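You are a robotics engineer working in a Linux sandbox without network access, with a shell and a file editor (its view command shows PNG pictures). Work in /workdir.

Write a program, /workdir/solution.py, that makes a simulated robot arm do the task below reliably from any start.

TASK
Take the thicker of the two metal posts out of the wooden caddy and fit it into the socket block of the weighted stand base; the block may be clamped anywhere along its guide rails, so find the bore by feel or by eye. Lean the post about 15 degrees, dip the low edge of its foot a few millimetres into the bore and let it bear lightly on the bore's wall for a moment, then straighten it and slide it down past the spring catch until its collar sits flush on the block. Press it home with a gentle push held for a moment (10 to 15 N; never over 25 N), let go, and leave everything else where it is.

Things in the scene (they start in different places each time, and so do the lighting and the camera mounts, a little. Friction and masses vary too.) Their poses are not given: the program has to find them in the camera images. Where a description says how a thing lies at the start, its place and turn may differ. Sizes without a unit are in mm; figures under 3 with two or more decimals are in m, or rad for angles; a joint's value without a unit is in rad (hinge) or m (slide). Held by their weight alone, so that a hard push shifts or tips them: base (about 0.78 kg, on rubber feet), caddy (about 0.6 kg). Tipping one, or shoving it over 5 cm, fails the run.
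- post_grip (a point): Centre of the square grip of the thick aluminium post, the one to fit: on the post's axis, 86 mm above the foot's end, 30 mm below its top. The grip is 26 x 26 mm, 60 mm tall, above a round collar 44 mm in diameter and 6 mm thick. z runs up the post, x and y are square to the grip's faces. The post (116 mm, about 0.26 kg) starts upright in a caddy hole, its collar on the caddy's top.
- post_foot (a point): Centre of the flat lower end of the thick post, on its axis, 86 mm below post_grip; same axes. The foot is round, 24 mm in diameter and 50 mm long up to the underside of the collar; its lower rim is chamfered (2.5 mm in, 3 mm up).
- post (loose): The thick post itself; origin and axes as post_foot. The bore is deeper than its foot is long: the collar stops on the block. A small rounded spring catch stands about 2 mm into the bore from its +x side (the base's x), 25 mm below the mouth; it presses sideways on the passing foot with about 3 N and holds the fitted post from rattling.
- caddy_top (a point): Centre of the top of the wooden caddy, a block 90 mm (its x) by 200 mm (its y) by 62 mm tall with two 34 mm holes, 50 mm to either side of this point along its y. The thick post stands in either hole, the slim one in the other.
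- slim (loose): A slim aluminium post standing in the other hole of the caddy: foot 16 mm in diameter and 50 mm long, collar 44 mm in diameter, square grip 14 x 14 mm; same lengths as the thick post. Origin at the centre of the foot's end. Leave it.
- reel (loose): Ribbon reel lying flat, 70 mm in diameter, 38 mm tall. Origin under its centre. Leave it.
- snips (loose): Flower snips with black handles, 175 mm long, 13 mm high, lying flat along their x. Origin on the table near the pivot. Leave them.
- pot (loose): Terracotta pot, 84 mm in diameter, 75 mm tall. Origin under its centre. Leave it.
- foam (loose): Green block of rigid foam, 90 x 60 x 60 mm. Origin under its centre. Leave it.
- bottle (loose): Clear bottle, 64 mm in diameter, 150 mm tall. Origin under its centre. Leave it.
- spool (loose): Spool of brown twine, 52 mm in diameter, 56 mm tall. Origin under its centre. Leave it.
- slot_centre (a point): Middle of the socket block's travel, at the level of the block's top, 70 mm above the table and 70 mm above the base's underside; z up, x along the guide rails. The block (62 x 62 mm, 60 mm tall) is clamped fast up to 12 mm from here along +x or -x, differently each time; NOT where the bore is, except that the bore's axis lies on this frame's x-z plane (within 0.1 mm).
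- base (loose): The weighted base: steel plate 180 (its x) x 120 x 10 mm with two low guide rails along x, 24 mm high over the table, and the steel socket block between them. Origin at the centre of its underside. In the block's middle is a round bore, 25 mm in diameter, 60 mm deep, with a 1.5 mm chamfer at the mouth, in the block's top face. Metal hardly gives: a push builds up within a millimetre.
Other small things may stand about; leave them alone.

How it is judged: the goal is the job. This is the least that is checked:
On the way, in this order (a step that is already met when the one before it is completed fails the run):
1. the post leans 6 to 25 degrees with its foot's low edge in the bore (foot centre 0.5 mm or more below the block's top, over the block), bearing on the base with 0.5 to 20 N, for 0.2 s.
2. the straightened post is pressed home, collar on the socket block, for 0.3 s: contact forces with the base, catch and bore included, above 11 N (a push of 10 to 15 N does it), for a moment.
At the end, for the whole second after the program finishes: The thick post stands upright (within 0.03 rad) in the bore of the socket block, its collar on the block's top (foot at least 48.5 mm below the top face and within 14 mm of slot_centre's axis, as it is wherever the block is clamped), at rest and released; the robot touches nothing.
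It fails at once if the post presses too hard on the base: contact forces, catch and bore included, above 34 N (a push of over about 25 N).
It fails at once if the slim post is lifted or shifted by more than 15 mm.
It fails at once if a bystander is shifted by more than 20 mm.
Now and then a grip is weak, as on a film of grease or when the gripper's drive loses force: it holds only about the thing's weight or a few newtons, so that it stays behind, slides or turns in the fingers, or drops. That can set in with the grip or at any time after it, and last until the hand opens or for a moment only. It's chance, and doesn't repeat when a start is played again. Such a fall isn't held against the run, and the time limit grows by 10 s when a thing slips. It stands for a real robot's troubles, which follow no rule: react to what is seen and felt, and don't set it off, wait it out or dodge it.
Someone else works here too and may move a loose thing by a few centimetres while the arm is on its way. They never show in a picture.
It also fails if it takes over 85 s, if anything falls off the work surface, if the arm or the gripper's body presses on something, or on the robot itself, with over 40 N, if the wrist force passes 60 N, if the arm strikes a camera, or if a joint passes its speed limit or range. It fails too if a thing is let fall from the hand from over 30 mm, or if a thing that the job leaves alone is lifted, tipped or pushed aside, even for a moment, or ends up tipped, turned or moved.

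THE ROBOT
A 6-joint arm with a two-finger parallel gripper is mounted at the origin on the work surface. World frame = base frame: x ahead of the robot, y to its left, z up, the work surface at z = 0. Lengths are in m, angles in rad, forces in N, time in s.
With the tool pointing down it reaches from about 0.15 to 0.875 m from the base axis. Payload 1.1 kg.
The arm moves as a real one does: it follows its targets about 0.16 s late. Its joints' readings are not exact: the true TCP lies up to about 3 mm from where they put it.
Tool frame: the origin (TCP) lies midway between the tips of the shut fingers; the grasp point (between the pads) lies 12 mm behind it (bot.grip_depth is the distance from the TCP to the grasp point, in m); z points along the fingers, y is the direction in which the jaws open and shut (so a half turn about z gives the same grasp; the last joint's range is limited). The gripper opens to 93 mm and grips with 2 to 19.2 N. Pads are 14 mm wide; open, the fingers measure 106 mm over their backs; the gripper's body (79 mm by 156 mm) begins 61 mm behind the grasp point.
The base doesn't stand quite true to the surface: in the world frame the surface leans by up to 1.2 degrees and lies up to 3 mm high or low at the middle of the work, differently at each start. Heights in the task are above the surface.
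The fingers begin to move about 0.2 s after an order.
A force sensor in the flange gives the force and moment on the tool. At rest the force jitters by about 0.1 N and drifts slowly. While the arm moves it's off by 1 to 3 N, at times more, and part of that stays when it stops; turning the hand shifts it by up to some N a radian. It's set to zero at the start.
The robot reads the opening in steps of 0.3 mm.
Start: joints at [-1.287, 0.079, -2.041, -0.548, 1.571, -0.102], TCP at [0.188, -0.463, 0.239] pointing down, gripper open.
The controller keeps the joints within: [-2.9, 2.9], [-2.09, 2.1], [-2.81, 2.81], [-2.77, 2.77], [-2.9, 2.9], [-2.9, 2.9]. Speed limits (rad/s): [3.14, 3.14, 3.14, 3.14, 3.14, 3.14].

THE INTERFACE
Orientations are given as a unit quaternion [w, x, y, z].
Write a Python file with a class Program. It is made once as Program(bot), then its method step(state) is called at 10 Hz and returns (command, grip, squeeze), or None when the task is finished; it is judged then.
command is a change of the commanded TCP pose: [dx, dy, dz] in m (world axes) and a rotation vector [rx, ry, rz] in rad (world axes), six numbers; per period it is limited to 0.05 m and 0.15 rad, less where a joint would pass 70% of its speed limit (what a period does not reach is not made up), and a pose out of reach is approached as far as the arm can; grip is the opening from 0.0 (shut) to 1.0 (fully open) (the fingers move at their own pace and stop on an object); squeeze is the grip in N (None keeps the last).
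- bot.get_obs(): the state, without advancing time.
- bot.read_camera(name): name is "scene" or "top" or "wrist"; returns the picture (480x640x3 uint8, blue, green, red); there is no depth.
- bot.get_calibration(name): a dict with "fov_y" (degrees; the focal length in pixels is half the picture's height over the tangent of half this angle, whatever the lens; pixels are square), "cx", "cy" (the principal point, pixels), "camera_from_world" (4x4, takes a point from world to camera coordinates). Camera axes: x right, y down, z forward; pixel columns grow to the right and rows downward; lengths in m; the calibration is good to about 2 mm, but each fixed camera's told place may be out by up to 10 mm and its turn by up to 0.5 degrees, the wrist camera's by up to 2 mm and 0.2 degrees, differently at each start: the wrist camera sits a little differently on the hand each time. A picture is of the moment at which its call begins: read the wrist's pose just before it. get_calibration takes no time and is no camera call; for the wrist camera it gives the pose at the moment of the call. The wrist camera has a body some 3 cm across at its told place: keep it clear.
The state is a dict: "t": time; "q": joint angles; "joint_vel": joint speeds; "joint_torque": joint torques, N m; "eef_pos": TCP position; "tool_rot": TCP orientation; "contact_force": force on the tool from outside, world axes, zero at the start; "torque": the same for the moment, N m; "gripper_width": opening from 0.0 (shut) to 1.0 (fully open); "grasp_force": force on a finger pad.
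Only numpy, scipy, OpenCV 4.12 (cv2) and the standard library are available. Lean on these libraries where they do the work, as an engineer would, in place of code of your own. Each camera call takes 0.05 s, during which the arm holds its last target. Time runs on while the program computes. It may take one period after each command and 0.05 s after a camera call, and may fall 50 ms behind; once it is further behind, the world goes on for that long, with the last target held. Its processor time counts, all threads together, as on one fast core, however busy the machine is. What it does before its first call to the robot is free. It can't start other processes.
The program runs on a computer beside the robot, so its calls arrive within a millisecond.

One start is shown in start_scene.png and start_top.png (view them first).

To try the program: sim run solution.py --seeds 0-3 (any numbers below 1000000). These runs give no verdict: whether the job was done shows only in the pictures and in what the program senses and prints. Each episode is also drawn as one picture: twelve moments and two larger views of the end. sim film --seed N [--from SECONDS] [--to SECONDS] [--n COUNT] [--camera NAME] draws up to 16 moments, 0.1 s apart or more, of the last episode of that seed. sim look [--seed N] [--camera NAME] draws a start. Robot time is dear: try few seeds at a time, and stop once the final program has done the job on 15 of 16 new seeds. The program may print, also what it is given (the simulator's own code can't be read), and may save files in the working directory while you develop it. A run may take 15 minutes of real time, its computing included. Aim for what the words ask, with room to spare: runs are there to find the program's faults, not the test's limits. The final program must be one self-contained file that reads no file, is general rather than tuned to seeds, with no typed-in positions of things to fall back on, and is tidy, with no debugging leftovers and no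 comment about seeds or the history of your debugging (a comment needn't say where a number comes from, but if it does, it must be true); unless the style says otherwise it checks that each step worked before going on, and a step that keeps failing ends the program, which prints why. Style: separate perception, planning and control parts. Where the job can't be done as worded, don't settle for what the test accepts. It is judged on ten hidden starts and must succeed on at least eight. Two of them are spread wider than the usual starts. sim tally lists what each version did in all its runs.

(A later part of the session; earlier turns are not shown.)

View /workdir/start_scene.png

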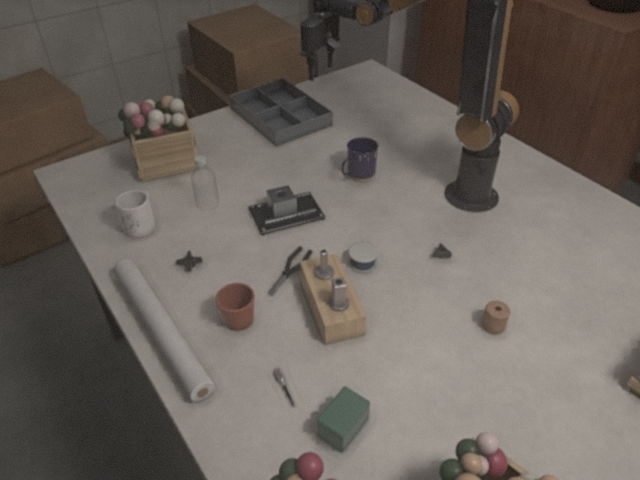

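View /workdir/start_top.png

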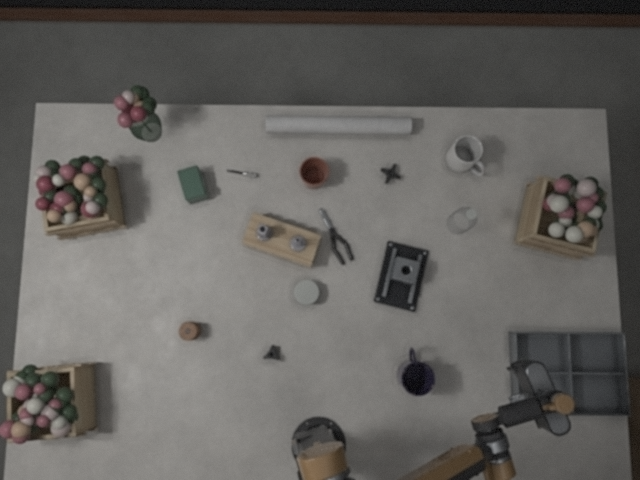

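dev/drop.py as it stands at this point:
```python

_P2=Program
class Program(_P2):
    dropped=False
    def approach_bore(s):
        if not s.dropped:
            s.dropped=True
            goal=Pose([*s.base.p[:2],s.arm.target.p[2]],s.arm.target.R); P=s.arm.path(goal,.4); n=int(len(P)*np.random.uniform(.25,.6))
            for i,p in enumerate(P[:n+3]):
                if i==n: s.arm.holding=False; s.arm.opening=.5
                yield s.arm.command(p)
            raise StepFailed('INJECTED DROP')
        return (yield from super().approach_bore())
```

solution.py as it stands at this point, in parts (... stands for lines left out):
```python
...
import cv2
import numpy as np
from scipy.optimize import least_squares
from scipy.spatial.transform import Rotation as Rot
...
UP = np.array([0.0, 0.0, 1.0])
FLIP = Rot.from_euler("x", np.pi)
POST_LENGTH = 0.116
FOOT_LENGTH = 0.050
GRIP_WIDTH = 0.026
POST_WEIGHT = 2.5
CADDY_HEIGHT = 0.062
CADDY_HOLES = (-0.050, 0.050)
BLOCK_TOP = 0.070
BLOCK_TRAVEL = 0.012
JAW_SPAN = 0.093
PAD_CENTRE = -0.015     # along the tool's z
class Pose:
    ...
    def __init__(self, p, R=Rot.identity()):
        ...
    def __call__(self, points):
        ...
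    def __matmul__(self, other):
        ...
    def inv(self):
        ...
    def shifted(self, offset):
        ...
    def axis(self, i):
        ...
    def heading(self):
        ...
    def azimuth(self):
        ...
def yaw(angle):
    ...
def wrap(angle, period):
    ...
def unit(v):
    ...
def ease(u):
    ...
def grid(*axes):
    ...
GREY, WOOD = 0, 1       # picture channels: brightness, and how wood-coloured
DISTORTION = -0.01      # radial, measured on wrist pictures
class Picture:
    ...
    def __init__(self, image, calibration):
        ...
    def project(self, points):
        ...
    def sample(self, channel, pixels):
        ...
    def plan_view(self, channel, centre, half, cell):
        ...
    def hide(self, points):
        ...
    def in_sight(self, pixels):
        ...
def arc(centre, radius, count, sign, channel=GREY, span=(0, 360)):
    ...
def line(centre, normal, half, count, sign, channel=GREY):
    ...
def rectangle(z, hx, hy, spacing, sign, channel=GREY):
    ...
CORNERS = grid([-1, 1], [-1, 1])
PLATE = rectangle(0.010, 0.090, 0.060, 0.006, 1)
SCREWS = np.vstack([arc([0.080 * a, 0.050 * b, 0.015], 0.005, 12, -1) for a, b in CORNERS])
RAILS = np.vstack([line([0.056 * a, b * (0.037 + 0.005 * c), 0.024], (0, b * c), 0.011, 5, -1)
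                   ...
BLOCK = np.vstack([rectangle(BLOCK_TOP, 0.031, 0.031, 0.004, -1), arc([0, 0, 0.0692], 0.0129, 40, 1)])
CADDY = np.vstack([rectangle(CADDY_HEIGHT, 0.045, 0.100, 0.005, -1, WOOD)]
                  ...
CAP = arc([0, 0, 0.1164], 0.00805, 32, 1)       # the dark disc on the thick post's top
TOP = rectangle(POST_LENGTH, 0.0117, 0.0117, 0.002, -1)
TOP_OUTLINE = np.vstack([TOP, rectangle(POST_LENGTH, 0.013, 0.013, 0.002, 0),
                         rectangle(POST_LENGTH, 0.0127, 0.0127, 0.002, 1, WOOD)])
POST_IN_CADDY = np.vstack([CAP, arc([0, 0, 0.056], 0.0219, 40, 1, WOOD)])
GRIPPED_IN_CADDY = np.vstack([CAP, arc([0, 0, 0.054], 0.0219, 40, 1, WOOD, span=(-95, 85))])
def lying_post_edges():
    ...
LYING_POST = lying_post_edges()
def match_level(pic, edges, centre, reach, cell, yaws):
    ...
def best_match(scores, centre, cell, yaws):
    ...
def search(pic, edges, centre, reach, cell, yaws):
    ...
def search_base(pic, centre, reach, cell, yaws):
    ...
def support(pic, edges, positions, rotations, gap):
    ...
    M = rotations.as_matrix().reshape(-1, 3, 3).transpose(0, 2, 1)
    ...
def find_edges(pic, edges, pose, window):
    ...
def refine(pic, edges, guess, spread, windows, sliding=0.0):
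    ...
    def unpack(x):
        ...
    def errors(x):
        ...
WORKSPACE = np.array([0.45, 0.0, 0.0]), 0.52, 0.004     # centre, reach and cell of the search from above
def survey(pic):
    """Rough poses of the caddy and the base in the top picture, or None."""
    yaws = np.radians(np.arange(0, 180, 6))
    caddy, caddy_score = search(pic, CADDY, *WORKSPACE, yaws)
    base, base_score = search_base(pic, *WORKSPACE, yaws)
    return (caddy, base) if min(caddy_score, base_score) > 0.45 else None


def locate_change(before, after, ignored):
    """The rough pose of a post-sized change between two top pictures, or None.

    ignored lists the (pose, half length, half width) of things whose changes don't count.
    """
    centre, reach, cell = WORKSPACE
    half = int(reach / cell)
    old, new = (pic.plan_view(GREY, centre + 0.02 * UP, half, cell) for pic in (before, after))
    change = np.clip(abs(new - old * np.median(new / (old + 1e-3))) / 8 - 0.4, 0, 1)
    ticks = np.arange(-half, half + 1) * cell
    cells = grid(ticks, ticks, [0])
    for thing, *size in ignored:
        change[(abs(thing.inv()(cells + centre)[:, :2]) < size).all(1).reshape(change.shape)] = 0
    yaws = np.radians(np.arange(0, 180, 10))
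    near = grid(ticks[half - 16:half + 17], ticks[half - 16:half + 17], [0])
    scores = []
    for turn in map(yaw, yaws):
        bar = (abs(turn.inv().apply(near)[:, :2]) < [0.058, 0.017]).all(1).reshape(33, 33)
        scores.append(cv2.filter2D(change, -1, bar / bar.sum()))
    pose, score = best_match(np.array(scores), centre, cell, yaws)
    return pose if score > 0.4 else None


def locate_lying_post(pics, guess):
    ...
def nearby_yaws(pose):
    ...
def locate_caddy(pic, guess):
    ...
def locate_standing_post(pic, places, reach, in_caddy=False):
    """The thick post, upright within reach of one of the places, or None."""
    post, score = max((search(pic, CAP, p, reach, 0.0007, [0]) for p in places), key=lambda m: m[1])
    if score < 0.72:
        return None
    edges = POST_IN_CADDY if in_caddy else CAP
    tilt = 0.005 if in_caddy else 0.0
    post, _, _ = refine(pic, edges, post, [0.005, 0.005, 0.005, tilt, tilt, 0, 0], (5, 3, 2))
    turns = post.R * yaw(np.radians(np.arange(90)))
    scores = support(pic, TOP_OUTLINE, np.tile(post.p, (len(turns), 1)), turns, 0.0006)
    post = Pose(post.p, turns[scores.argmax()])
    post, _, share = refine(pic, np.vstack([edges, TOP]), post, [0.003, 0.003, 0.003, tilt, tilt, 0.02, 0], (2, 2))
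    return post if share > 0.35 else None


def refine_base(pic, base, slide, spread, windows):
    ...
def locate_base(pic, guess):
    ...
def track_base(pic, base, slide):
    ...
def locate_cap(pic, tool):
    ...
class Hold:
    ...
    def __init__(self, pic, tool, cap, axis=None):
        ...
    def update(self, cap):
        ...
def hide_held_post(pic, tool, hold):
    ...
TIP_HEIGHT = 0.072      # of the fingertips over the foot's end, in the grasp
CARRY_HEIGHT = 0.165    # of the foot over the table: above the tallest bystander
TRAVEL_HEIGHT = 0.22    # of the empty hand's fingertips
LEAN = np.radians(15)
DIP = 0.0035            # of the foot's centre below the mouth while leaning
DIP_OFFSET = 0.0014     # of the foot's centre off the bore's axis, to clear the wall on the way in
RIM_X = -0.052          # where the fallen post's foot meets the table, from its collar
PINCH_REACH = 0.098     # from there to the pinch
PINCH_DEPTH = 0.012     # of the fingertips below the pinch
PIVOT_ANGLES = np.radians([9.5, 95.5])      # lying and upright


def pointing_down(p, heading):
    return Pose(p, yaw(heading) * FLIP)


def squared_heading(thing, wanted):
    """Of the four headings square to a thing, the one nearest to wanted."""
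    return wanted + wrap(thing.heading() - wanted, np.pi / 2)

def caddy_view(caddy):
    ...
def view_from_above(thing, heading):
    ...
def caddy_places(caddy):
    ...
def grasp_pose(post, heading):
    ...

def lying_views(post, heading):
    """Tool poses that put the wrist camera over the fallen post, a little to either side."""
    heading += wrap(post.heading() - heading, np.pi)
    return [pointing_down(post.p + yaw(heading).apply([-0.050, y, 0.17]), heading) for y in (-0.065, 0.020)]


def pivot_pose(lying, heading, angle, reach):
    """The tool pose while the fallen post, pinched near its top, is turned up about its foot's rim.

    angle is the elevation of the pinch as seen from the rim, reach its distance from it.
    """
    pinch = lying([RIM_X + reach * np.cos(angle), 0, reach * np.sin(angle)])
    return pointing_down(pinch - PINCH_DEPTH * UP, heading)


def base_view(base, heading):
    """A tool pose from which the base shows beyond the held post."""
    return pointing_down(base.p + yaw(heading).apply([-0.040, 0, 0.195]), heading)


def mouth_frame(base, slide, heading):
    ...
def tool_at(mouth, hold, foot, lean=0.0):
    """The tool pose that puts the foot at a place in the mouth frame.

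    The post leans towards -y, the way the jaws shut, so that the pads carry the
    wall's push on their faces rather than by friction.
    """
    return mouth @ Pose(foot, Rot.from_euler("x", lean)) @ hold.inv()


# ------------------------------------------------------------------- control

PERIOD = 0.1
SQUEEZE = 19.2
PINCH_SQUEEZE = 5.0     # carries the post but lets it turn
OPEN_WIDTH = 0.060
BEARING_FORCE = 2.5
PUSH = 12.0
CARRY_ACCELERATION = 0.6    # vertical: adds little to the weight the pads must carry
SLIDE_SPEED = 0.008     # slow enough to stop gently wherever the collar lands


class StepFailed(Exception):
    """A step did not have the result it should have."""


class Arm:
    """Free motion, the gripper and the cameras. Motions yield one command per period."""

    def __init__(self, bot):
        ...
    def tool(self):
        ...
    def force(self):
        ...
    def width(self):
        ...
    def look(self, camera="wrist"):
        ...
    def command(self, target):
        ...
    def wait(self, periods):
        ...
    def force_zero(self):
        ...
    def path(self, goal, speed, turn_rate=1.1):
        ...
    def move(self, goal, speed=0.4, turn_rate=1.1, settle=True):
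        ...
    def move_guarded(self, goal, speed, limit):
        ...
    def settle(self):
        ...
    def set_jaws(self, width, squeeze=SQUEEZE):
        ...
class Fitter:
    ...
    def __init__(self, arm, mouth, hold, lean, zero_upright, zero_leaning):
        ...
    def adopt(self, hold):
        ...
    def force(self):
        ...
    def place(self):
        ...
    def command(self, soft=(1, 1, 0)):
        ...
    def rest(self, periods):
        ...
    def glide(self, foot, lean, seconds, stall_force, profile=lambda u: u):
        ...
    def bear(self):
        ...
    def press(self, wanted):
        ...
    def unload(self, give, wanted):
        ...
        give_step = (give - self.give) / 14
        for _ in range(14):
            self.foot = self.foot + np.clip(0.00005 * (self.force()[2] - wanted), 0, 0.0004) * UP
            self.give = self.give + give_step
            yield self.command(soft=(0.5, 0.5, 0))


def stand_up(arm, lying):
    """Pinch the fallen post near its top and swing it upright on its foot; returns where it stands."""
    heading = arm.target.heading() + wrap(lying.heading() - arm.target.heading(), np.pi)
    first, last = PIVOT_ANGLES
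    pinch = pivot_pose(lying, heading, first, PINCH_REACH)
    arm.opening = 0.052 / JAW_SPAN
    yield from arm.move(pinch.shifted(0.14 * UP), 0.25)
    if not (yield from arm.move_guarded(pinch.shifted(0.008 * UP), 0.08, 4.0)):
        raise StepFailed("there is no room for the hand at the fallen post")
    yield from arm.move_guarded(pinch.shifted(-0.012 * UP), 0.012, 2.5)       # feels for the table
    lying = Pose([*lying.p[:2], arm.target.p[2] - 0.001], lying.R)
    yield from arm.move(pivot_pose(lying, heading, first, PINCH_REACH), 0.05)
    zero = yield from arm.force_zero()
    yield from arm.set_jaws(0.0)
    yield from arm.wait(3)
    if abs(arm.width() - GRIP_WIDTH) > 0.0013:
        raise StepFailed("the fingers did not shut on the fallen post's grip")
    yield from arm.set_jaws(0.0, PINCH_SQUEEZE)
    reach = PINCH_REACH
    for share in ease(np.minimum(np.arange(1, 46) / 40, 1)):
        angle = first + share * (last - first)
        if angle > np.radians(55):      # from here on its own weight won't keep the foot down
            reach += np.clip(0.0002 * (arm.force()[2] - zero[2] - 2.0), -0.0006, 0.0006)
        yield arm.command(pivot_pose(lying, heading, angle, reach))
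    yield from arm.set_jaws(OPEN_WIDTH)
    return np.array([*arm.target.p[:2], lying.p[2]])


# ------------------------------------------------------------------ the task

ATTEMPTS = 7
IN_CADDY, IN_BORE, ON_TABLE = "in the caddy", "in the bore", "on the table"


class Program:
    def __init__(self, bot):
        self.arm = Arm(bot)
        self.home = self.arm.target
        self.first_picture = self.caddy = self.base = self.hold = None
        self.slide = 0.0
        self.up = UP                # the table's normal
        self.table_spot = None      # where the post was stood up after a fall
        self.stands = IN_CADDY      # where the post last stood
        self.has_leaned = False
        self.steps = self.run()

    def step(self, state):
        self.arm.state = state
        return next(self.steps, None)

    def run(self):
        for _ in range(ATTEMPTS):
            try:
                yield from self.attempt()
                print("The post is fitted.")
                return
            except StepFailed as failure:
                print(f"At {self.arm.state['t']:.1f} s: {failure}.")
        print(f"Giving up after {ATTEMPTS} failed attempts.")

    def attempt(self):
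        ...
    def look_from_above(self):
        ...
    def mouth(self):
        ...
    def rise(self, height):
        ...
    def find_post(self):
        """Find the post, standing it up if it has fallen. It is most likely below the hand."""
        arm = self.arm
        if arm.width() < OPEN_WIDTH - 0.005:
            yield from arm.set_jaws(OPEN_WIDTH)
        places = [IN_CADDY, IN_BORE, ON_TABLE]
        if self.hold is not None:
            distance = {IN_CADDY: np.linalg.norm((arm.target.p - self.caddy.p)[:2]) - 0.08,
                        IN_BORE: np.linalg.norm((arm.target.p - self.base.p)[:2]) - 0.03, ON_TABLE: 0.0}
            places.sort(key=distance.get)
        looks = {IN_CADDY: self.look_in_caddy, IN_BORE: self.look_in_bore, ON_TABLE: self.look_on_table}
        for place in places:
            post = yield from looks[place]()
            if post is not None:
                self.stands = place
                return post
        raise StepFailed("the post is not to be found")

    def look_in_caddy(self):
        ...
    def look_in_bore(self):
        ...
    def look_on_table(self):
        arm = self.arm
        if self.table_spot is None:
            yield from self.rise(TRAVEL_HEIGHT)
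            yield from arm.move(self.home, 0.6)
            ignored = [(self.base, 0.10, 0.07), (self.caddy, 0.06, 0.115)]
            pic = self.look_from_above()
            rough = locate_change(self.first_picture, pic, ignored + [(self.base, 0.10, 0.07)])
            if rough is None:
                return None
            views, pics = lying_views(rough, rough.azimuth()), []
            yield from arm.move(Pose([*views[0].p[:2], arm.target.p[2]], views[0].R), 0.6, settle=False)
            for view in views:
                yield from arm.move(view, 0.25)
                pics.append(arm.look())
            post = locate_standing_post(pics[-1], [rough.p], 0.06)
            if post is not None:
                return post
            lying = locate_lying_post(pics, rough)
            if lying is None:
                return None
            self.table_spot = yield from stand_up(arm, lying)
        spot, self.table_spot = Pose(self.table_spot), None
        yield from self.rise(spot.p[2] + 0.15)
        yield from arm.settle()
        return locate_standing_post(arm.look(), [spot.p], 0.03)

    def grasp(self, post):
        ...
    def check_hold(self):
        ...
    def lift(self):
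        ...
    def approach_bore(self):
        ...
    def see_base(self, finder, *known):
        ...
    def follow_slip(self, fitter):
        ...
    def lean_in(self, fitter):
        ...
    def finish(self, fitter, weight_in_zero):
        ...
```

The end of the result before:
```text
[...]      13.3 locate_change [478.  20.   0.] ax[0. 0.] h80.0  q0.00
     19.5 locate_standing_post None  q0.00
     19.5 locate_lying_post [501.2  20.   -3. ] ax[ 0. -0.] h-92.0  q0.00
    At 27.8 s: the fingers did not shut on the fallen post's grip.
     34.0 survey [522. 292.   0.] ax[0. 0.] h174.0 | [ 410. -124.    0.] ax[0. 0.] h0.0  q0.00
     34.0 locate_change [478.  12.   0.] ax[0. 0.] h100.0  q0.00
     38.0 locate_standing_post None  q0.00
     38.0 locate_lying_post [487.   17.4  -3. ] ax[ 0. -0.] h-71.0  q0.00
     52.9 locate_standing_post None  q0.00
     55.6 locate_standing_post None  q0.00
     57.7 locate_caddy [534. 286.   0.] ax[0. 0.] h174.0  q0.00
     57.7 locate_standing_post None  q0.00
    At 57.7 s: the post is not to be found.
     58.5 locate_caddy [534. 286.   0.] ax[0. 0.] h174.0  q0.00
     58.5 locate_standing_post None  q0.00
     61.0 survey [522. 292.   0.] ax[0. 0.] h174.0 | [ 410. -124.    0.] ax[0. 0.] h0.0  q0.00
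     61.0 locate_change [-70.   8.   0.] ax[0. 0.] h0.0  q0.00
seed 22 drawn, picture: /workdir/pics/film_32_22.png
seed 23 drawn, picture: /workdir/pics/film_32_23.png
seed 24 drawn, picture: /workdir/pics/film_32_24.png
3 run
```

```bash
cd /workdir; sim film --seed 22 --from 24 --to 32 --n 16 --camera wrist; sim film --seed 23 --from 38.5 --to 47 --n 16 --camera wrist; ls -t pics | head -3
```

```text
picture: /workdir/pics/part_0_22.png
picture: /workdir/pics/part_1_23.png
part_1_23.png
part_0_22.png
film_32_24.png
```

View /workdir/pics/part_0_22.png

View /workdir/pics/part_1_23.png

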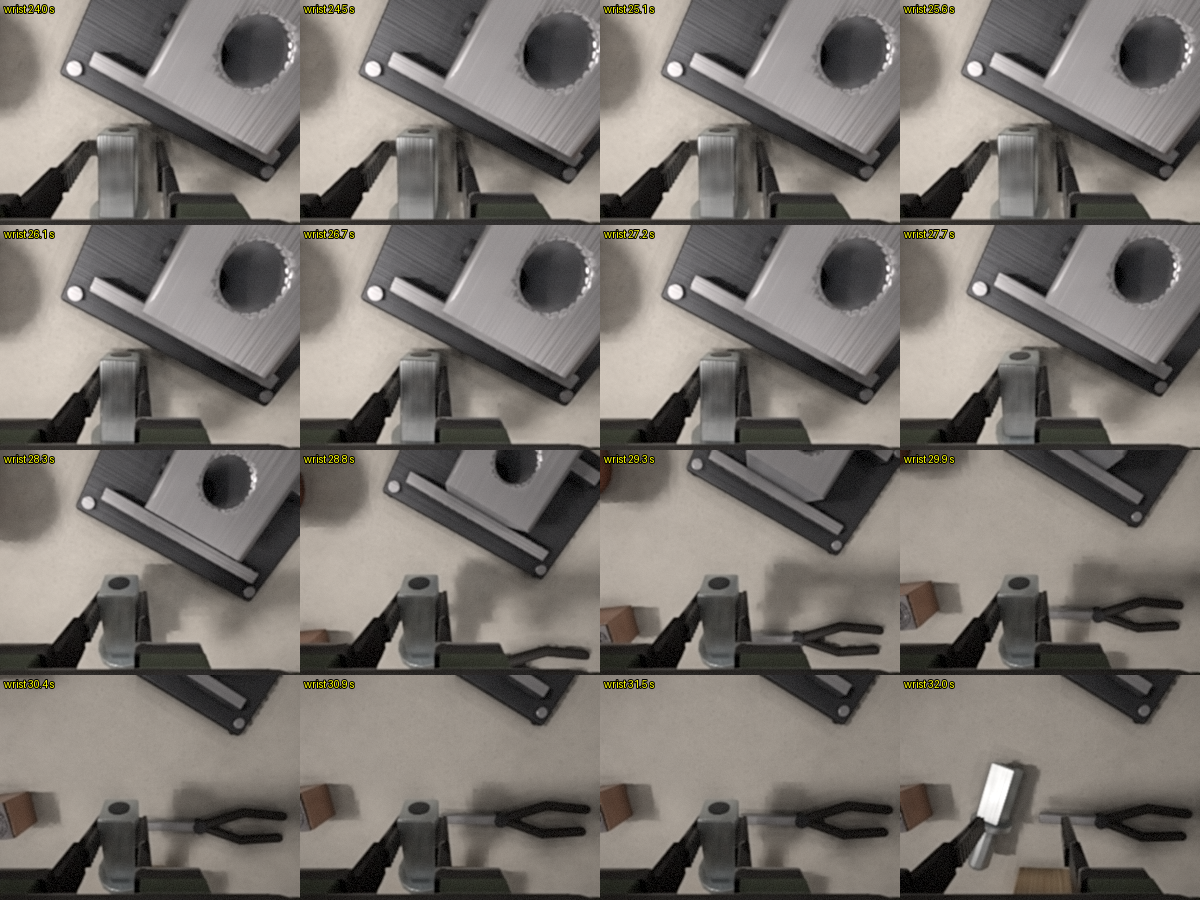

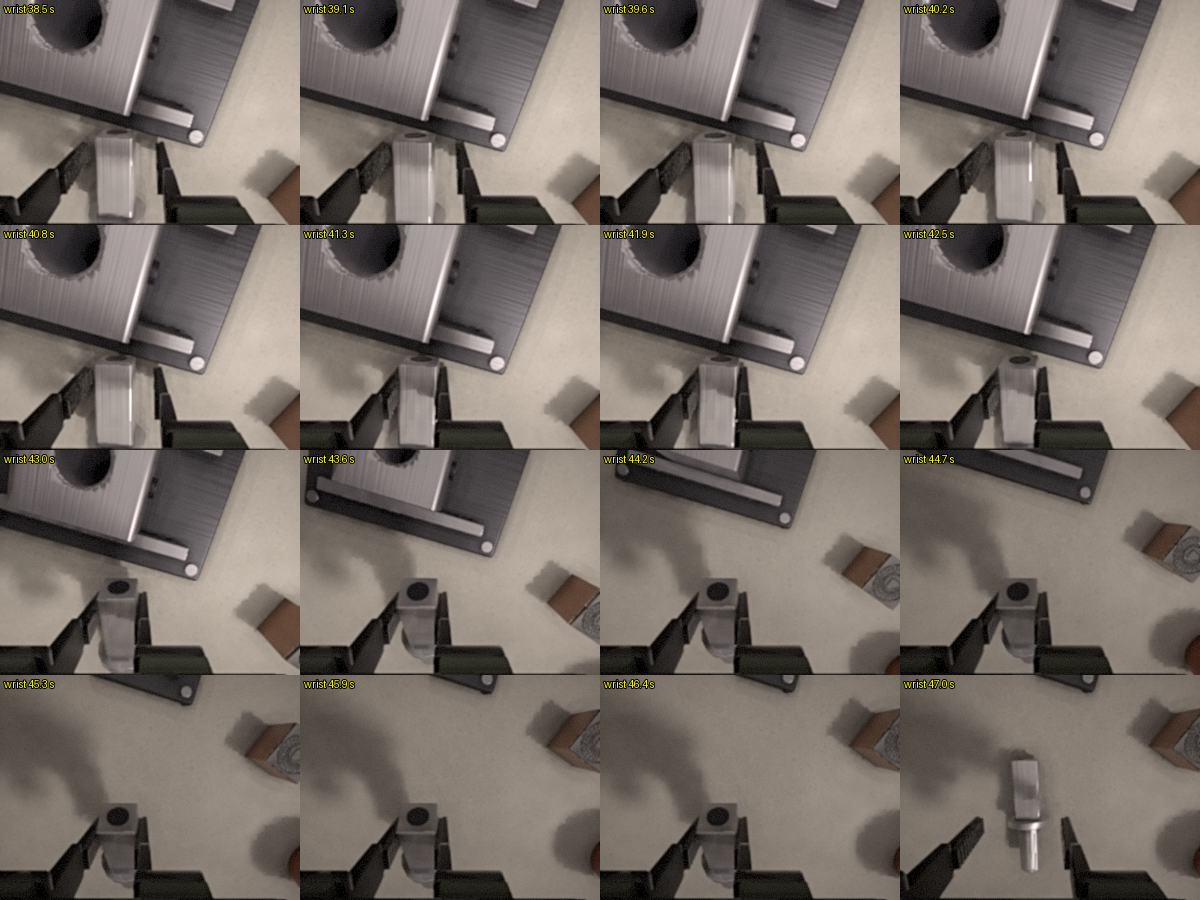

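```bash
cd /workdir; python3 - <<'E'
s=open('solution.py').read()
s=s.replace("PINCH_SQUEEZE = 5.0     # carries the post but lets it turn","PINCH_SQUEEZE = 2.0     # lifts the post's top end but lets it turn")
s=s.replace("np.radians(55):","np.radians(58):")
s=s.replace('''def locate_change(before, after, ignored):
    """The rough pose of a post-sized change between two top pictures, or None.
''','''def locate_change(before, after, around, ignored):
    """The rough pose of a post-sized change between two top pictures, near a point, or None.
''')
s=s.replace('''    cells = grid(ticks, ticks, [0])
    for thing, *size in ignored:
        change[(abs(thing.inv()(cells + centre)[:, :2]) < size).all(1).reshape(change.shape)] = 0
''','''    cells = grid(ticks, ticks, [0]) + centre
    counts = np.linalg.norm((cells - around)[:, :2], axis=1) < 0.35
    counts &= np.linalg.norm(cells[:, :2], axis=1) > 0.22       # nearer in, it is the arm itself
    for thing, *size in ignored:
        counts &= (abs(thing.inv()(cells)[:, :2]) > size).any(1)
    change *= counts.reshape(change.shape)
''')
s=s.replace("locate_change(self.first_picture, pic, ignored","locate_change(self.first_picture, pic, self.last_held, ignored")
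s=s.replace('''        if self.table_spot is None:
            yield from self.rise''','''        if self.last_held is None:
            return None
        if self.table_spot is None:
            yield from self.rise''')
s=s.replace('''        self.arm.state = state
        return next''','''        self.arm.state = state
        if self.arm.holding:
            self.last_held = state["eef_pos"]
        return next''')
s=s.replace("        self.table_spot = None      #","        self.last_held = None       # where the hand last had the post\n        self.table_spot = None      #")
s=s.replace('''        if self.hold is not None:
            distance = {IN_CADDY: np.linalg.norm((arm.target.p - self.caddy.p)[:2]) - 0.08,
                        IN_BORE: np.linalg.norm((arm.target.p - self.base.p)[:2]) - 0.03, ON_TABLE: 0.0}''','''        if self.last_held is not None:
            distance = {IN_CADDY: np.linalg.norm((self.last_held - self.caddy.p)[:2]) - 0.08,
                        IN_BORE: np.linalg.norm((self.last_held - self.base.p)[:2]) - 0.04, ON_TABLE: 0.0}''')
s=s.replace("It is most likely below the hand.","A hole it was last held over comes first.")
s=s.replace('''        for _ in range(ATTEMPTS):
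            try:''','''        chances = CHANCES
        while chances > 0:
            try:''').replace('''{failure}.")
        print(f"Giving up after {ATTEMPTS} failed attempts.")''','''{failure}.")
                chances -= failure.cost
        print("Giving up: the steps above keep failing.")''').replace("ATTEMPTS = 7","CHANCES = 7")
s=s.replace('''    """A step did not have the result it should have."""
''','''    """A step did not have the result it should have. cost is how many chances that uses up."""

    def __init__(self, reason, cost=1):
        super().__init__(reason)
        self.cost = cost
''')
s=s.replace('"the post is not to be found")','"the post is not to be found", cost=4)').replace('at the fallen post")','at the fallen post", cost=CHANCES)').replace('''fallen post's grip")''','''fallen post's grip", cost=3)''')
s=s.replace("CHANCES = 7\n","").replace("PERIOD = 0.1\n","PERIOD = 0.1\nCHANCES = 7\n")
open('solution.py','w').write(s)
E
cat >> dev/drop.py <<'E'
    def grasp(s,post):
        if s.dropped and STOP: print(now(),'STOOD',s.stands); raise StepFailed('end',99)
        return (yield from super().grasp(post))
_su=stand_up
def stand_up(arm,l):
    g=_su(arm,l); 
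    while True:
        try: c=next(g)
        except StopIteration as e: print(now(),'stood at',e.value*1e3,'hand',arm.target.p*1e3); return e.value
        if arm.squeeze<5 and int(arm.state['t']*10)%3==0: print(now(),arm.state['eef_pos']*1e3,arm.force(),'%.1f %.1f'%(arm.width()*1e3,arm.state['grasp_force']))
        yield c
STOP=True
E
sed -i 's/^STOP=True/STOP=True\nCHANCES=5/' dev/drop.py
cat solution.py dev/wrap.py dev/drop.py > dev/td.py; sim run dev/td.py --seeds 22-23 | grep -v "track_\|printed\|glide"
```

```text
seed 22: ran (57.73 s, 3.58 s of it while the program computed)
  peaks (forces smoothed over 0.04 s; joint_speed as a share of its limit): {'wrist_N': 27.21, 'joint_speed': 0.45}
      0.0 survey [418. 228.   0.] ax[0. 0.] h30.0 | [602. -68.   0.] ax[0. 0.] h12.0  q0.00
      3.8 locate_caddy [420. 232.   0.] ax[0. 0.] h33.0  q0.00
      3.8 locate_standing_post [392.91 273.42   6.43] ax[0.01 0.13] h31.8  q0.87
      4.8 locate_standing_post [392.42 272.34   6.29] ax[-0.1  -0.19] h31.9  q0.84
      6.3 cap [ -0.46   0.63 -45.39] 
      6.8 cap [ -0.46   0.18 -45.49] 
      6.8 hold [ 0.22  0.02 70.07] ax[-0.19  0.13] h0.0 q1.00
    At 10.3 s: INJECTED DROP.
     11.9 locate_caddy [420. 234.   0.] ax[0. 0.] h33.0  q0.00
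     11.9 locate_standing_post None  q0.00
     14.8 survey [414. 228.   0.] ax[0. 0.] h30.0 | [602. -68.   0.] ax[0. 0.] h12.0  q0.00
     14.8 locate_change [502.  40.   0.] ax[0. 0.] h110.0  q0.00
     18.9 locate_standing_post None  q0.00
     18.9 locate_lying_post [519.2  45.2  -3. ] ax[ 0. -0.] h-59.0  q0.00
    At 27.6 s: the fingers did not shut on the fallen post's grip.
     32.1 locate_caddy [420. 234.   0.] ax[0. 0.] h33.0  q0.00
     32.1 locate_standing_post None  q0.00
     35.0 survey [414. 228.   0.] ax[0. 0.] h30.0 | [602. -68.   0.] ax[0. 0.] h12.0  q0.00
     35.0 locate_change [498.  40.   0.] ax[0. 0.] h110.0  q0.00
     39.2 locate_standing_post None  q0.00
     39.2 locate_lying_post [516.8  45.4  -3. ] ax[ 0. -0.] h-64.0  q0.00
     48.3 [536.05   4.66   1.3 ] [-0.11 -1.05 -0.14] 26.0 2.0
     48.6 [536.04   4.67   1.29] [-0.21 -1.01 -0.25] 26.0 2.0
     48.9 [536.06   5.56   2.16] [-0.62 -0.58 -0.53] 26.0 2.0
     49.2 [535.73   6.43   6.74] [-0.4  -0.41 -2.08] 26.0 2.0
     49.5 [534.87   8.42  14.96] [-0.11 -0.   -1.64] 26.0 2.0
     49.8 [533.09  12.13  25.67] [-0.14 -0.34 -1.27] 26.0 2.0
     50.1 [530.22  18.03  37.83] [ 0.14  0.1  -1.89] 26.0 2.0
     50.4 [526.15  26.36  50.15] [-0.39  0.11 -1.3 ] 26.0 2.0
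     50.7 [521.1   36.85  61.52] [ 0.26 -1.11 -1.86] 26.0 2.0
     51.0 [514.94  49.45  69.94] [-0.1  -0.99 -1.53] 26.0 2.0
     51.3 [508.43  62.79  74.83] [ 0.23 -1.64 -1.38] 26.0 2.0
     51.6 [502.21  75.21  76.86] [-0.13 -0.56 -0.76] 26.0 2.0
     51.9 [497.19  85.81  76.89] [ 0.1  -0.76 -0.42] 26.0 2.0
     52.2 [494.62  93.23  76.68] [ 0.55 -2.82  3.87] 26.0 2.0
     52.5 [491.52  98.46  75.88] [ 1.34 -2.21  4.52] 26.0 2.0
     52.8 [490.26 100.32  76.26] [ 1.43 -2.11  3.1 ] 26.0 2.0
     53.7 stood at [490.16 100.02  -2.5 ] hand [490.16 100.02  76.58]
     54.6 locate_standing_post None  q0.00
     56.4 locate_standing_post [605.32 -88.21  55.4 ] ax[0. 0.] h40.9  q0.49
     56.4 STOOD in the bore
    At 56.4 s: end.
    Giving up: the steps above keep failing.
    /workdir/dev/r_1799224910294.pkl
seed 23: ran (39.99 s, 2.04 s of it while the program computed)
  peaks (forces smoothed over 0.04 s; joint_speed as a share of its limit): {'wrist_N': 18.05, 'joint_speed': 0.41}; upsets: ['base was moved 27 mm at 19.0 s']
      0.0 survey [ 418. -196.    0.] ax[0. 0.] h156.0 | [498. 336.   0.] ax[0. 0.] h156.0  q0.00
      2.4 locate_caddy [ 422. -190.    0.] ax[0. 0.] h153.0  q0.00
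      2.4 locate_standing_post [ 443.58 -145.73   17.2 ] ax[-0.11  0.19] h49.1  q0.79
      3.5 locate_standing_post [ 442.68 -145.13   15.91] ax[-0.3   0.31] h48.3  q0.77
      4.9 cap [ -1.69   0.1  -42.74] 
      5.5 cap [ -1.51  -0.22 -43.14] 
      5.5 hold [ 1.31  0.09 71.46] ax[-0.91 -0.01] h-0.0 q1.00
    At 8.9 s: INJECTED DROP.
     11.3 survey [ 418. -196.    0.] ax[0. 0.] h156.0 | [498. 336.   0.] ax[0. 0.] h156.0  q0.00
     11.3 locate_change [462.  84.   0.] ax[0. 0.] h80.0  q0.00
     17.5 locate_standing_post None  q0.00
     17.5 locate_lying_post [477.4  74.6   1. ] ax[0. 0.] h81.0  q0.00
     26.1 [484.37 119.05   4.32] [-15.87   0.63   0.56] 25.7 19.2
     26.4 [484.39 119.03   4.33] [-15.82   0.39   0.36] 26.0 2.0
     26.7 [484.38 119.03   4.34] [-15.93   0.73   0.33] 26.0 2.0
     27.0 [484.16 118.06   6.34] [-16.24   0.4   -1.32] 26.0 2.0
     27.3 [484.05 116.88  12.23] [-16.08  -0.06  -1.45] 26.0 2.0
     27.6 [483.7  114.16  21.38] [-16.21   0.16  -1.34] 26.0 2.0
     27.9 [482.94 109.4   32.71] [-15.83   0.86  -1.95] 26.0 2.0
     28.2 [481.81 102.01  45.09] [-15.44   0.77  -1.74] 26.0 2.0
     28.5 [480.23  91.99  57.2 ] [-15.87  -0.09  -2.48] 26.0 2.0
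     28.8 [478.29  79.66  67.89] [-16.41   0.29  -0.97] 26.0 2.0
     29.1 [475.97  65.26  74.93] [-15.83   1.2   -1.75] 26.0 2.0
     29.4 [473.69  50.81  78.87] [-16.05   0.72  -2.12] 26.0 2.0
     29.7 [471.45  37.71  80.07] [-15.44   0.34  -1.95] 26.0 2.0
     30.0 [470.3   26.96  79.92] [-16.03   0.73   0.66] 26.0 2.0
     30.3 [469.03  19.31  79.06] [-15.87   1.11   0.22] 26.0 2.0
     30.6 [468.18  15.28  77.48] [-15.93   0.93   0.08] 26.0 2.0
     30.9 [467.93  14.72  75.93] [-15.75   0.99   0.59] 26.0 2.0
     31.7 stood at [467.97  15.04   0.59] hand [467.97  15.04  74.79]
     32.6 locate_standing_post None  q0.00
     36.1 locate_caddy [ 422. -188.    0.] ax[0. 0.] h153.0  q0.00
     36.1 locate_standing_post None  q0.00
     38.6 locate_standing_post None  q0.00
    At 38.6 s: the post is not to be found.
    Giving up: the steps above keep failing.
    /workdir/dev/r_1799224892750.pkl
seed 22 drawn, picture: /workdir/pics/film_34_22.png
seed 23 drawn, picture: /workdir/pics/film_34_23.png
2 run
```

```bash
cd /workdir; sim film --seed 22 --from 48.5 --to 54.6 --n 12 --camera wrist; sim film --seed 23 --from 26.8 --to 32.6 --n 12 --camera wrist; sim film --seed 22 --from 23.5 --to 28 --n 8 --camera wrist; python3 -c "
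import cv2,numpy as np,glob,os
f=sorted(glob.glob('pics/part_*'),key=os.path.getmtime)[-3:]
cv2.imwrite('dev/m.png',np.vstack([cv2.imread(a) for a in f]))"
```

View /workdir/dev/m.png

```text
picture: /workdir/pics/part_2_22.png
picture: /workdir/pics/part_3_23.png
picture: /workdir/pics/part_4_22.png
```

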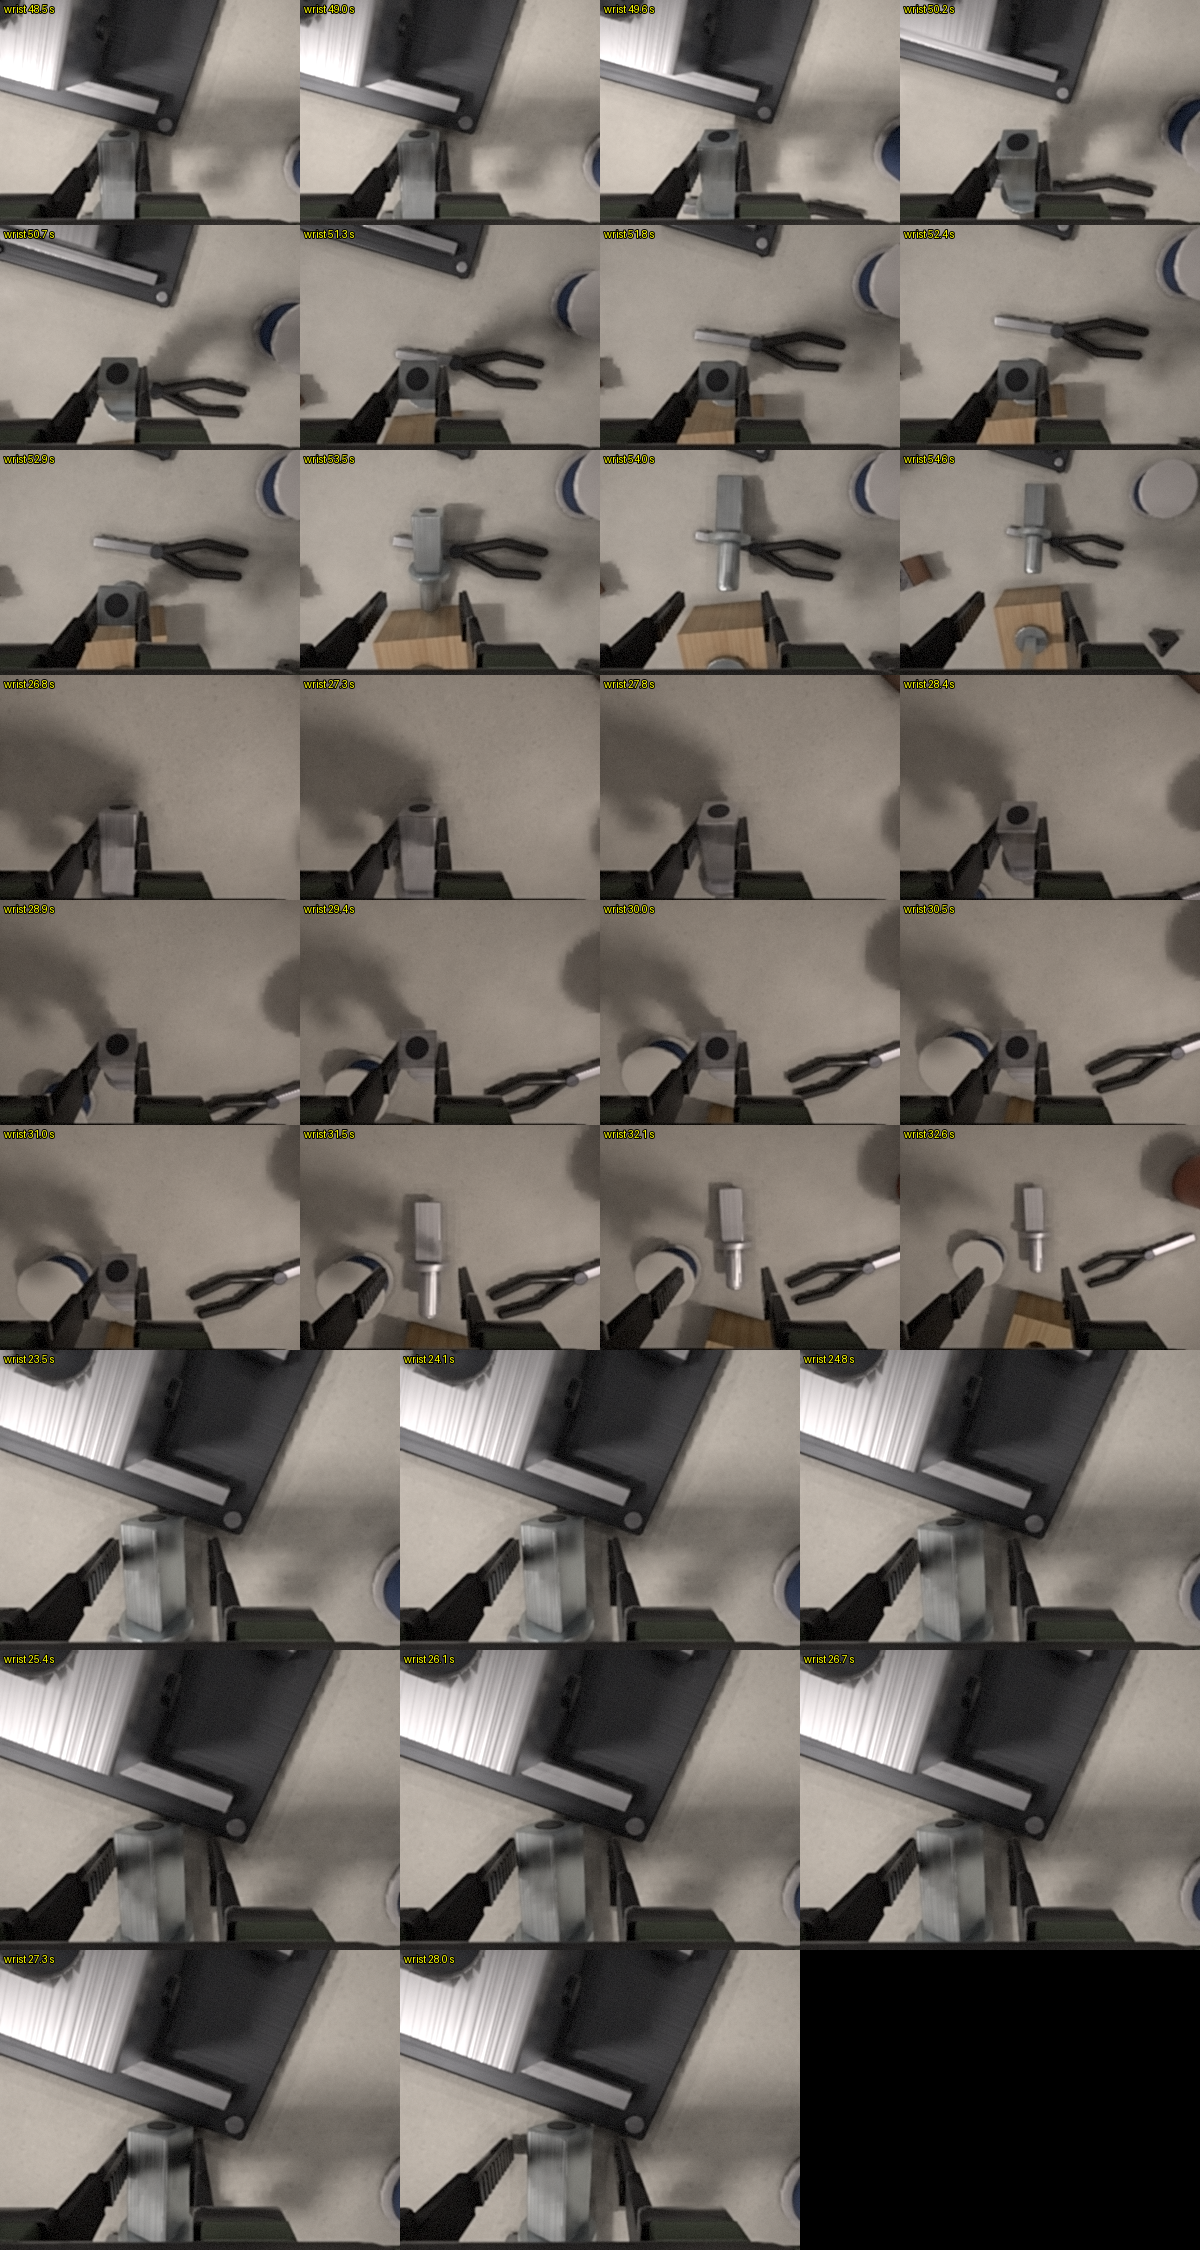

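```bash
cd /workdir; python3 - <<'E'
s=open('solution.py').read()
a=s.index("def pivot_pose"); b=s.index("def base_view")
s=s[:a]+'''def pinch_pose(lying, heading, elevation):
    """The upright hand's pose with the fallen post pinched near its top and raised to an elevation."""
    along, across = np.array([[np.cos(elevation), 0, np.sin(elevation)], [-np.sin(elevation), 0, np.cos(elevation)]])
    pinch = lying(FOOT_RIM + PINCH_REACH * along + 0.011 * across)
    return pointing_down(pinch - PINCH_DEPTH * UP, heading)


def righting_pose(lying, hand, angle):
    """The hand's pose turned by an angle about the foot of the half-raised post."""
    rim = lying(FOOT_RIM)
    return Pose(rim, Rot.from_rotvec(-angle * lying.axis(1))) @ hand.shifted(-rim)


'''+s[b:]
a=s.index("RIM_X = "); b=s.index("\n\ndef pointing_down")
s=s[:a]+'''FOOT_RIM = np.array([-0.052, 0.0, 0.0])     # where the fallen post's foot meets the table when its top is raised
PINCH_REACH = 0.098     # from there to the pinch, along the post
PINCH_DEPTH = 0.011     # of the fingertips below the pinch
PINCH_ELEVATIONS = np.radians([3.5, 40.0])  # on the table, and as far as the post's weight turns it in the pinch
'''+s[b:]
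a=s.index("def stand_up"); b=s.index("# ------------------------------------------------------------------ the task")
s=s[:a]+'''def stand_up(arm, lying):
    """Set the fallen post on its foot; returns where it stands.

    Pinched lightly near its top and raised, it turns in the fingers by its own
    weight. Gripped firmly, it is turned the rest of the way with the hand.
    """
    heading = arm.target.heading() + wrap(lying.heading() - arm.target.heading(), np.pi)
    low, high = PINCH_ELEVATIONS
    pinch = pinch_pose(lying, heading, low)
    arm.opening = PINCH_WIDTH / JAW_SPAN
    yield from arm.move(pinch.shifted(0.14 * UP), 0.25, settle=False)
    yield from arm.move(pinch.shifted(0.09 * UP), 0.15)
    if not (yield from arm.move_guarded(pinch, 0.05, 4.0)):
        raise StepFailed("there is no room for the hand at the fallen post", cost=CHANCES)
    for _ in range(4):      # lying on a corner, it takes a few bites to roll it square
        yield from arm.set_jaws(0.0)
        if abs(arm.width() - GRIP_WIDTH) < 0.0013:
            break
        yield from arm.set_jaws(PINCH_WIDTH)
    else:
        raise StepFailed("the fingers did not shut on the fallen post's grip", cost=4)
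    yield from arm.set_jaws(0.0, PINCH_SQUEEZE)
    for share in ease(np.linspace(0, 1, 18)):
        yield arm.command(pinch_pose(lying, heading, low + share * (high - low)))
    yield from arm.set_jaws(0.0)
    half_up = arm.target
    for share in ease(np.linspace(0, 1, 22)):
        yield arm.command(righting_pose(lying, half_up, share * (np.pi / 2 - high)).shifted(0.006 * share * UP))
    yield from arm.wait(3)
    yield from arm.move_guarded(arm.target.shifted(-0.018 * UP), 0.012, 3.0)
    yield from arm.set_jaws(OPEN_WIDTH)
    yield from arm.move(arm.target.shifted(0.06 * UP), 0.15, settle=False)
    spot = lying(FOOT_RIM - [0.011, 0, 0])
    yield from arm.move(pointing_down(spot + 0.16 * UP, heading), 0.2, settle=False)
    return spot


'''+s[b:]
s=s.replace("OPEN_WIDTH = 0.060\n","OPEN_WIDTH = 0.060\nPINCH_WIDTH = 0.050\n")
s=s.replace('''    post = Pose(post.p, turns[scores.argmax()])
''','''    if scores.max() - np.median(scores) < 0.08:      # a dark disc without the square round it
        return None
    post = Pose(post.p, turns[scores.argmax()])
''')
open('solution.py','w').write(s)
E
cat > dev/t11.py <<'E'
import sys,pickle,glob; sys.path.insert(0,'.')
import solution as S
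from solution import *
_s=S.support; L=[]
def sup(pic,E,*a):
    r=_s(pic,E,*a)
    if E is TOP_OUTLINE: L.append((r.max(),r.max()-np.median(r)))
    return r
S.support=sup
pos=[];neg=[];fin=[]
for f in sorted(glob.glob('dev/r_*')):
    sh,_,_=pickle.load(open(f,'rb')); cad,base=survey(Picture(*sh[0][1:3]))
    for nm,im,cal,st in sh[1:4]:
        if nm!='wrist' or st['eef_pos'][2]<.125: continue
        pic=Picture(im,cal); cad=locate_caddy(pic,cad) or cad; L.clear(); P=locate_standing_post(pic,caddy_places(cad),.016,True); pos+=L
        if P is None: print('miss',f)
    for nm,im,cal,st in sh[4:]:
        if nm=='wrist' and st['eef_pos'][2]>.18 and np.linalg.norm(st['eef_pos'][:2]-base.p[:2])<.08:
            pic=Picture(im,cal)
            for z in (.02,.035,.05):
                L.clear(); P=locate_standing_post(pic,[base.p+[0,0,z]],.05); neg+=[(*l,P is not None) for l in L]
print(np.sort(np.array(pos),0)[:5].round(2)); print(len(neg),np.sort(np.array(neg),0)[-12:].round(2))
E
python3 dev/t11.py
```

```text
[[0.36 0.16]
 [0.39 0.21]
 [0.42 0.22]
 [0.44 0.23]
 [0.44 0.23]]
72 [[0.11 0.03 0.  ]
 [0.11 0.03 0.  ]
 [0.11 0.03 0.  ]
 [0.11 0.03 0.  ]
 [0.11 0.04 0.  ]
 [0.11 0.04 0.  ]
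 [0.11 0.04 0.  ]
 [0.12 0.04 0.  ]
 [0.13 0.04 0.  ]
 [0.13 0.05 0.  ]
 [0.14 0.05 0.  ]
 [0.15 0.05 0.  ]]
```

```bash
cd /workdir; sed -i 's/^STOP=True/STOP=False/; /arm.squeeze<5/d' dev/drop.py; sed -i 's/uniform(.25,.6)/uniform(.35,.6)/' dev/drop.py
cat solution.py dev/wrap.py dev/drop.py > dev/td.py; sim run dev/td.py --seeds 22-24 | grep -v "track_\|printed"
```

```text
seed 22: ran (65.08 s, 2.08 s of it while the program computed)
  peaks (forces smoothed over 0.04 s; joint_speed as a share of its limit): {'wrist_N': 12.05, 'joint_speed': 0.46}
      0.0 survey [418. 228.   0.] ax[0. 0.] h30.0 | [602. -68.   0.] ax[0. 0.] h12.0  q0.00
      3.8 locate_caddy [420. 232.   0.] ax[0. 0.] h33.0  q0.00
      3.8 locate_standing_post [393.   273.41   6.56] ax[-0.02  0.13] h30.9  q0.88
      4.8 locate_standing_post [392.35 272.38   6.19] ax[-0.12 -0.21] h32.5  q0.82
      6.3 cap [ -0.49   0.69 -45.33] 
      6.8 cap [ -0.32   0.21 -45.71] 
      6.8 hold [ 0.33  0.05 69.98] ax[-0.21  0.12] h0.0 q1.00
    At 10.6 s: INJECTED DROP.
     13.9 survey [414. 228.   0.] ax[0. 0.] h30.0 | [602. -68.   0.] ax[0. 0.] h12.0  q0.00
     13.9 locate_change [586.  60.   0.] ax[0. 0.] h140.0  q0.00
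     18.2 locate_standing_post None  q0.00
     18.2 locate_lying_post [599.4  81.4  -5. ] ax[ 0. -0.] h-45.0  q0.00
     33.5 stood at [554.85 125.95  -5.  ] hand [554.85 125.95 155.  ]
     33.9 locate_standing_post [551.59 128.16  -8.5 ] ax[0. 0.] h43.3  q0.94
     34.6 locate_standing_post [550.12 133.11  -9.71] ax[0. 0.] h45.8  q0.71
     36.1 cap [  3.23   1.91 -47.85] 
     36.6 cap [  3.03  -0.46 -48.13] 
     36.6 hold [ 2.81 -0.8  67.87] ax[0.11 0.17] h-0.0 q1.00
     41.9 locate_base [605.11 -64.77  -4.4 ] ax[-0.37  0.3 ] h10.1 | 0.0057 mouth [610.26 -63.41  65.62] q0.90
     47.1 glide True F [-0.27  3.8   2.43] max [0.48 3.78 3.03] foot [-0.07  2.24 -3.16] give [0.   0.74 0.  ]
     48.2 bear True F [0.56 3.13 1.86] max [0.28 3.67 2.14] foot [-0.1   2.49 -3.76] give [0.   1.49 0.  ]
     48.9 glide True F [0.62 1.58 1.28] max [0.56 3.13 1.99] foot [-0.16  2.69 -3.85] give [0.   2.71 0.  ]
     51.4 glide True F [-0.17 -1.14  0.23] max [0.88 1.59 1.28] foot [-0.05  2.64 -4.57] give [0.03 2.76 0.  ]
     56.9 glide True F [-0.19 -0.96  2.08] max [2.14 1.92 2.28] foot [ -1.33   1.54 -47.34] give [-1.36  1.5   0.  ]
     60.4 press True F [-0.76  0.82 14.04] max [ 3.4   1.44 14.58] foot [ -0.42   1.15 -50.32] give [-4.6   2.26  0.  ]
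     61.8 unload None F [ 2.69 -0.56  5.49] max [ 1.27  0.82 14.61] foot [ -1.39   1.37 -50.29] give [-1.3   1.51  0.  ]
     62.4 cap [  4.05   1.73 -47.88] in mouth [-0.89 -0.83 65.56]
    The post is fitted.
    /workdir/dev/r_1799225035963.pkl
seed 23: ran (65.87 s, 2.17 s of it while the program computed)
  peaks (forces smoothed over 0.04 s; joint_speed as a share of its limit): {'wrist_N': 12.09, 'joint_speed': 0.44}; upsets: ['base was moved 27 mm at 9.5 s']
      0.0 survey [ 418. -196.    0.] ax[0. 0.] h156.0 | [498. 336.   0.] ax[0. 0.] h156.0  q0.00
      2.4 locate_caddy [ 422. -190.    0.] ax[0. 0.] h153.0  q0.00
      2.4 locate_standing_post [ 443.59 -145.65   16.89] ax[-0.12  0.22] h49.1  q0.79
      3.4 locate_standing_post [ 442.63 -145.1    15.91] ax[-0.26  0.3 ] h48.2  q0.78
      4.9 cap [ -1.64   0.19 -42.79] 
      5.4 cap [ -1.46  -0.23 -43.13] 
      5.4 hold [ 1.35  0.11 71.43] ax[-0.89 -0.03] h-0.0 q1.00
    At 9.3 s: INJECTED DROP.
     12.0 survey [ 418. -196.    0.] ax[0. 0.] h156.0 | [522. 352.   0.] ax[0. 0.] h156.0  q0.00
     12.0 locate_change [486. 212.   0.] ax[0. 0.] h100.0  q0.00
     18.6 locate_standing_post None  q0.00
     18.6 locate_lying_post [498.2 230.6   1. ] ax[0. 0.] h79.0  q0.00
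     34.0 stood at [486.18 168.76   1.  ] hand [486.18 168.76 161.  ]
     34.4 locate_standing_post [484.37 165.59  -5.22] ax[0. 0.] h79.7  q0.83
     35.1 locate_standing_post [483.74 162.97  -4.54] ax[0. 0.] h79.5  q0.78
     36.6 cap [  1.72   0.33 -48.04] 
     37.1 cap [  4.07  -0.29 -48.76] 
     37.1 hold [ 3.13  1.12 67.23] ax[ 0.46 -0.69] h0.0 q1.00
     41.5 locate_base [515.88 357.52  -1.38] ax[-0.14  0.32] h152.9 | 0.0010 mouth [514.81 358.37  68.61] q0.97
     46.5 glide True F [-0.11  0.35  0.96] max [0.87 0.59 0.43] foot [-0.06  1.36 -2.63] give [0.01 0.   0.  ]
     48.8 bear True F [-0.92  2.1   0.77] max [0.84 1.95 0.92] foot [-0.11  0.35 -3.87] give [-0.  0.  0.]
     49.4 glide True F [-0.44  1.55  0.87] max [1.49 2.51 1.82] foot [-0.28  0.34 -3.84] give [-0.16  0.75  0.  ]
     51.9 glide True F [-1.05 -0.77  0.74] max [1.4  1.87 1.39] foot [-0.5   0.49 -4.68] give [-0.52  0.33  0.  ]
     57.4 glide True F [-0.55  0.54  2.  ] max [1.7  1.46 2.44] foot [ -1.22   0.26 -47.31] give [-1.15  0.53  0.  ]
     61.3 press True F [-1.56  0.78 14.86] max [ 4.15  3.09 14.7 ] foot [ -0.49  -0.24 -50.32] give [-4.5   2.15  0.  ]
     62.7 unload None F [ 1.65 -1.55  5.88] max [ 1.6   1.48 15.15] foot [ -1.37   0.35 -50.29] give [-1.16  0.49  0.  ]
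     63.3 cap [  4.59  -0.01 -49.13] in mouth [-1.35  0.48 65.43]
    The post is fitted.
    /workdir/dev/r_1799225038345.pkl
seed 24: ran (39.46 s, 2.01 s of it while the program computed)
  peaks (forces smoothed over 0.04 s; joint_speed as a share of its limit): {'wrist_N': 14.34, 'joint_speed': 0.51}; upsets: ['base was moved 35 mm at 2.2 s']
      0.0 survey [526. 292.   0.] ax[0. 0.] h174.0 | [ 438. -108.    0.] ax[0. 0.] h0.0  q0.00
      4.2 locate_caddy [534. 286.   0.] ax[0. 0.] h174.0  q0.00
      4.2 locate_standing_post [531.56 235.96  13.38] ax[-0.27 -0.69] h9.3  q0.88
      5.2 locate_standing_post [532.56 235.75  14.28] ax[-0.56 -0.8 ] h7.2  q0.79
      6.7 cap [ -2.67   0.11 -41.99] 
      7.2 cap [ -2.3   -1.55 -42.79] 
      7.2 hold [ 1.21 -2.77 71.6 ] ax[-1.19  0.79] h0.0 q1.00
    At 10.9 s: INJECTED DROP.
     13.6 survey [522. 292.   0.] ax[0. 0.] h174.0 | [ 410. -124.    0.] ax[0. 0.] h0.0  q0.00
     13.6 locate_change [566. -32.   0.] ax[0. 0.] h90.0  q0.00
     17.8 locate_standing_post None  q0.00
     17.8 locate_lying_post [576.6 -20.6   1. ] ax[ 0. -0.] h-86.0  q0.00
     32.7 stood at [572.21  42.25   1.  ] hand [572.21  42.25 161.  ]
     33.1 locate_standing_post None  q0.00
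     36.0 locate_caddy [534. 286.   0.] ax[0. 0.] h174.0  q0.00
     36.0 locate_standing_post None  q0.00
     38.1 locate_standing_post None  q0.00
    At 38.1 s: the post is not to be found.
    Giving up: the steps above keep failing.
    /workdir/dev/r_1799225011246.pkl
seed 22 drawn, picture: /workdir/pics/film_37_22.png
seed 23 drawn, picture: /workdir/pics/film_37_23.png
seed 24 drawn, picture: /workdir/pics/film_37_24.png
3 run
```

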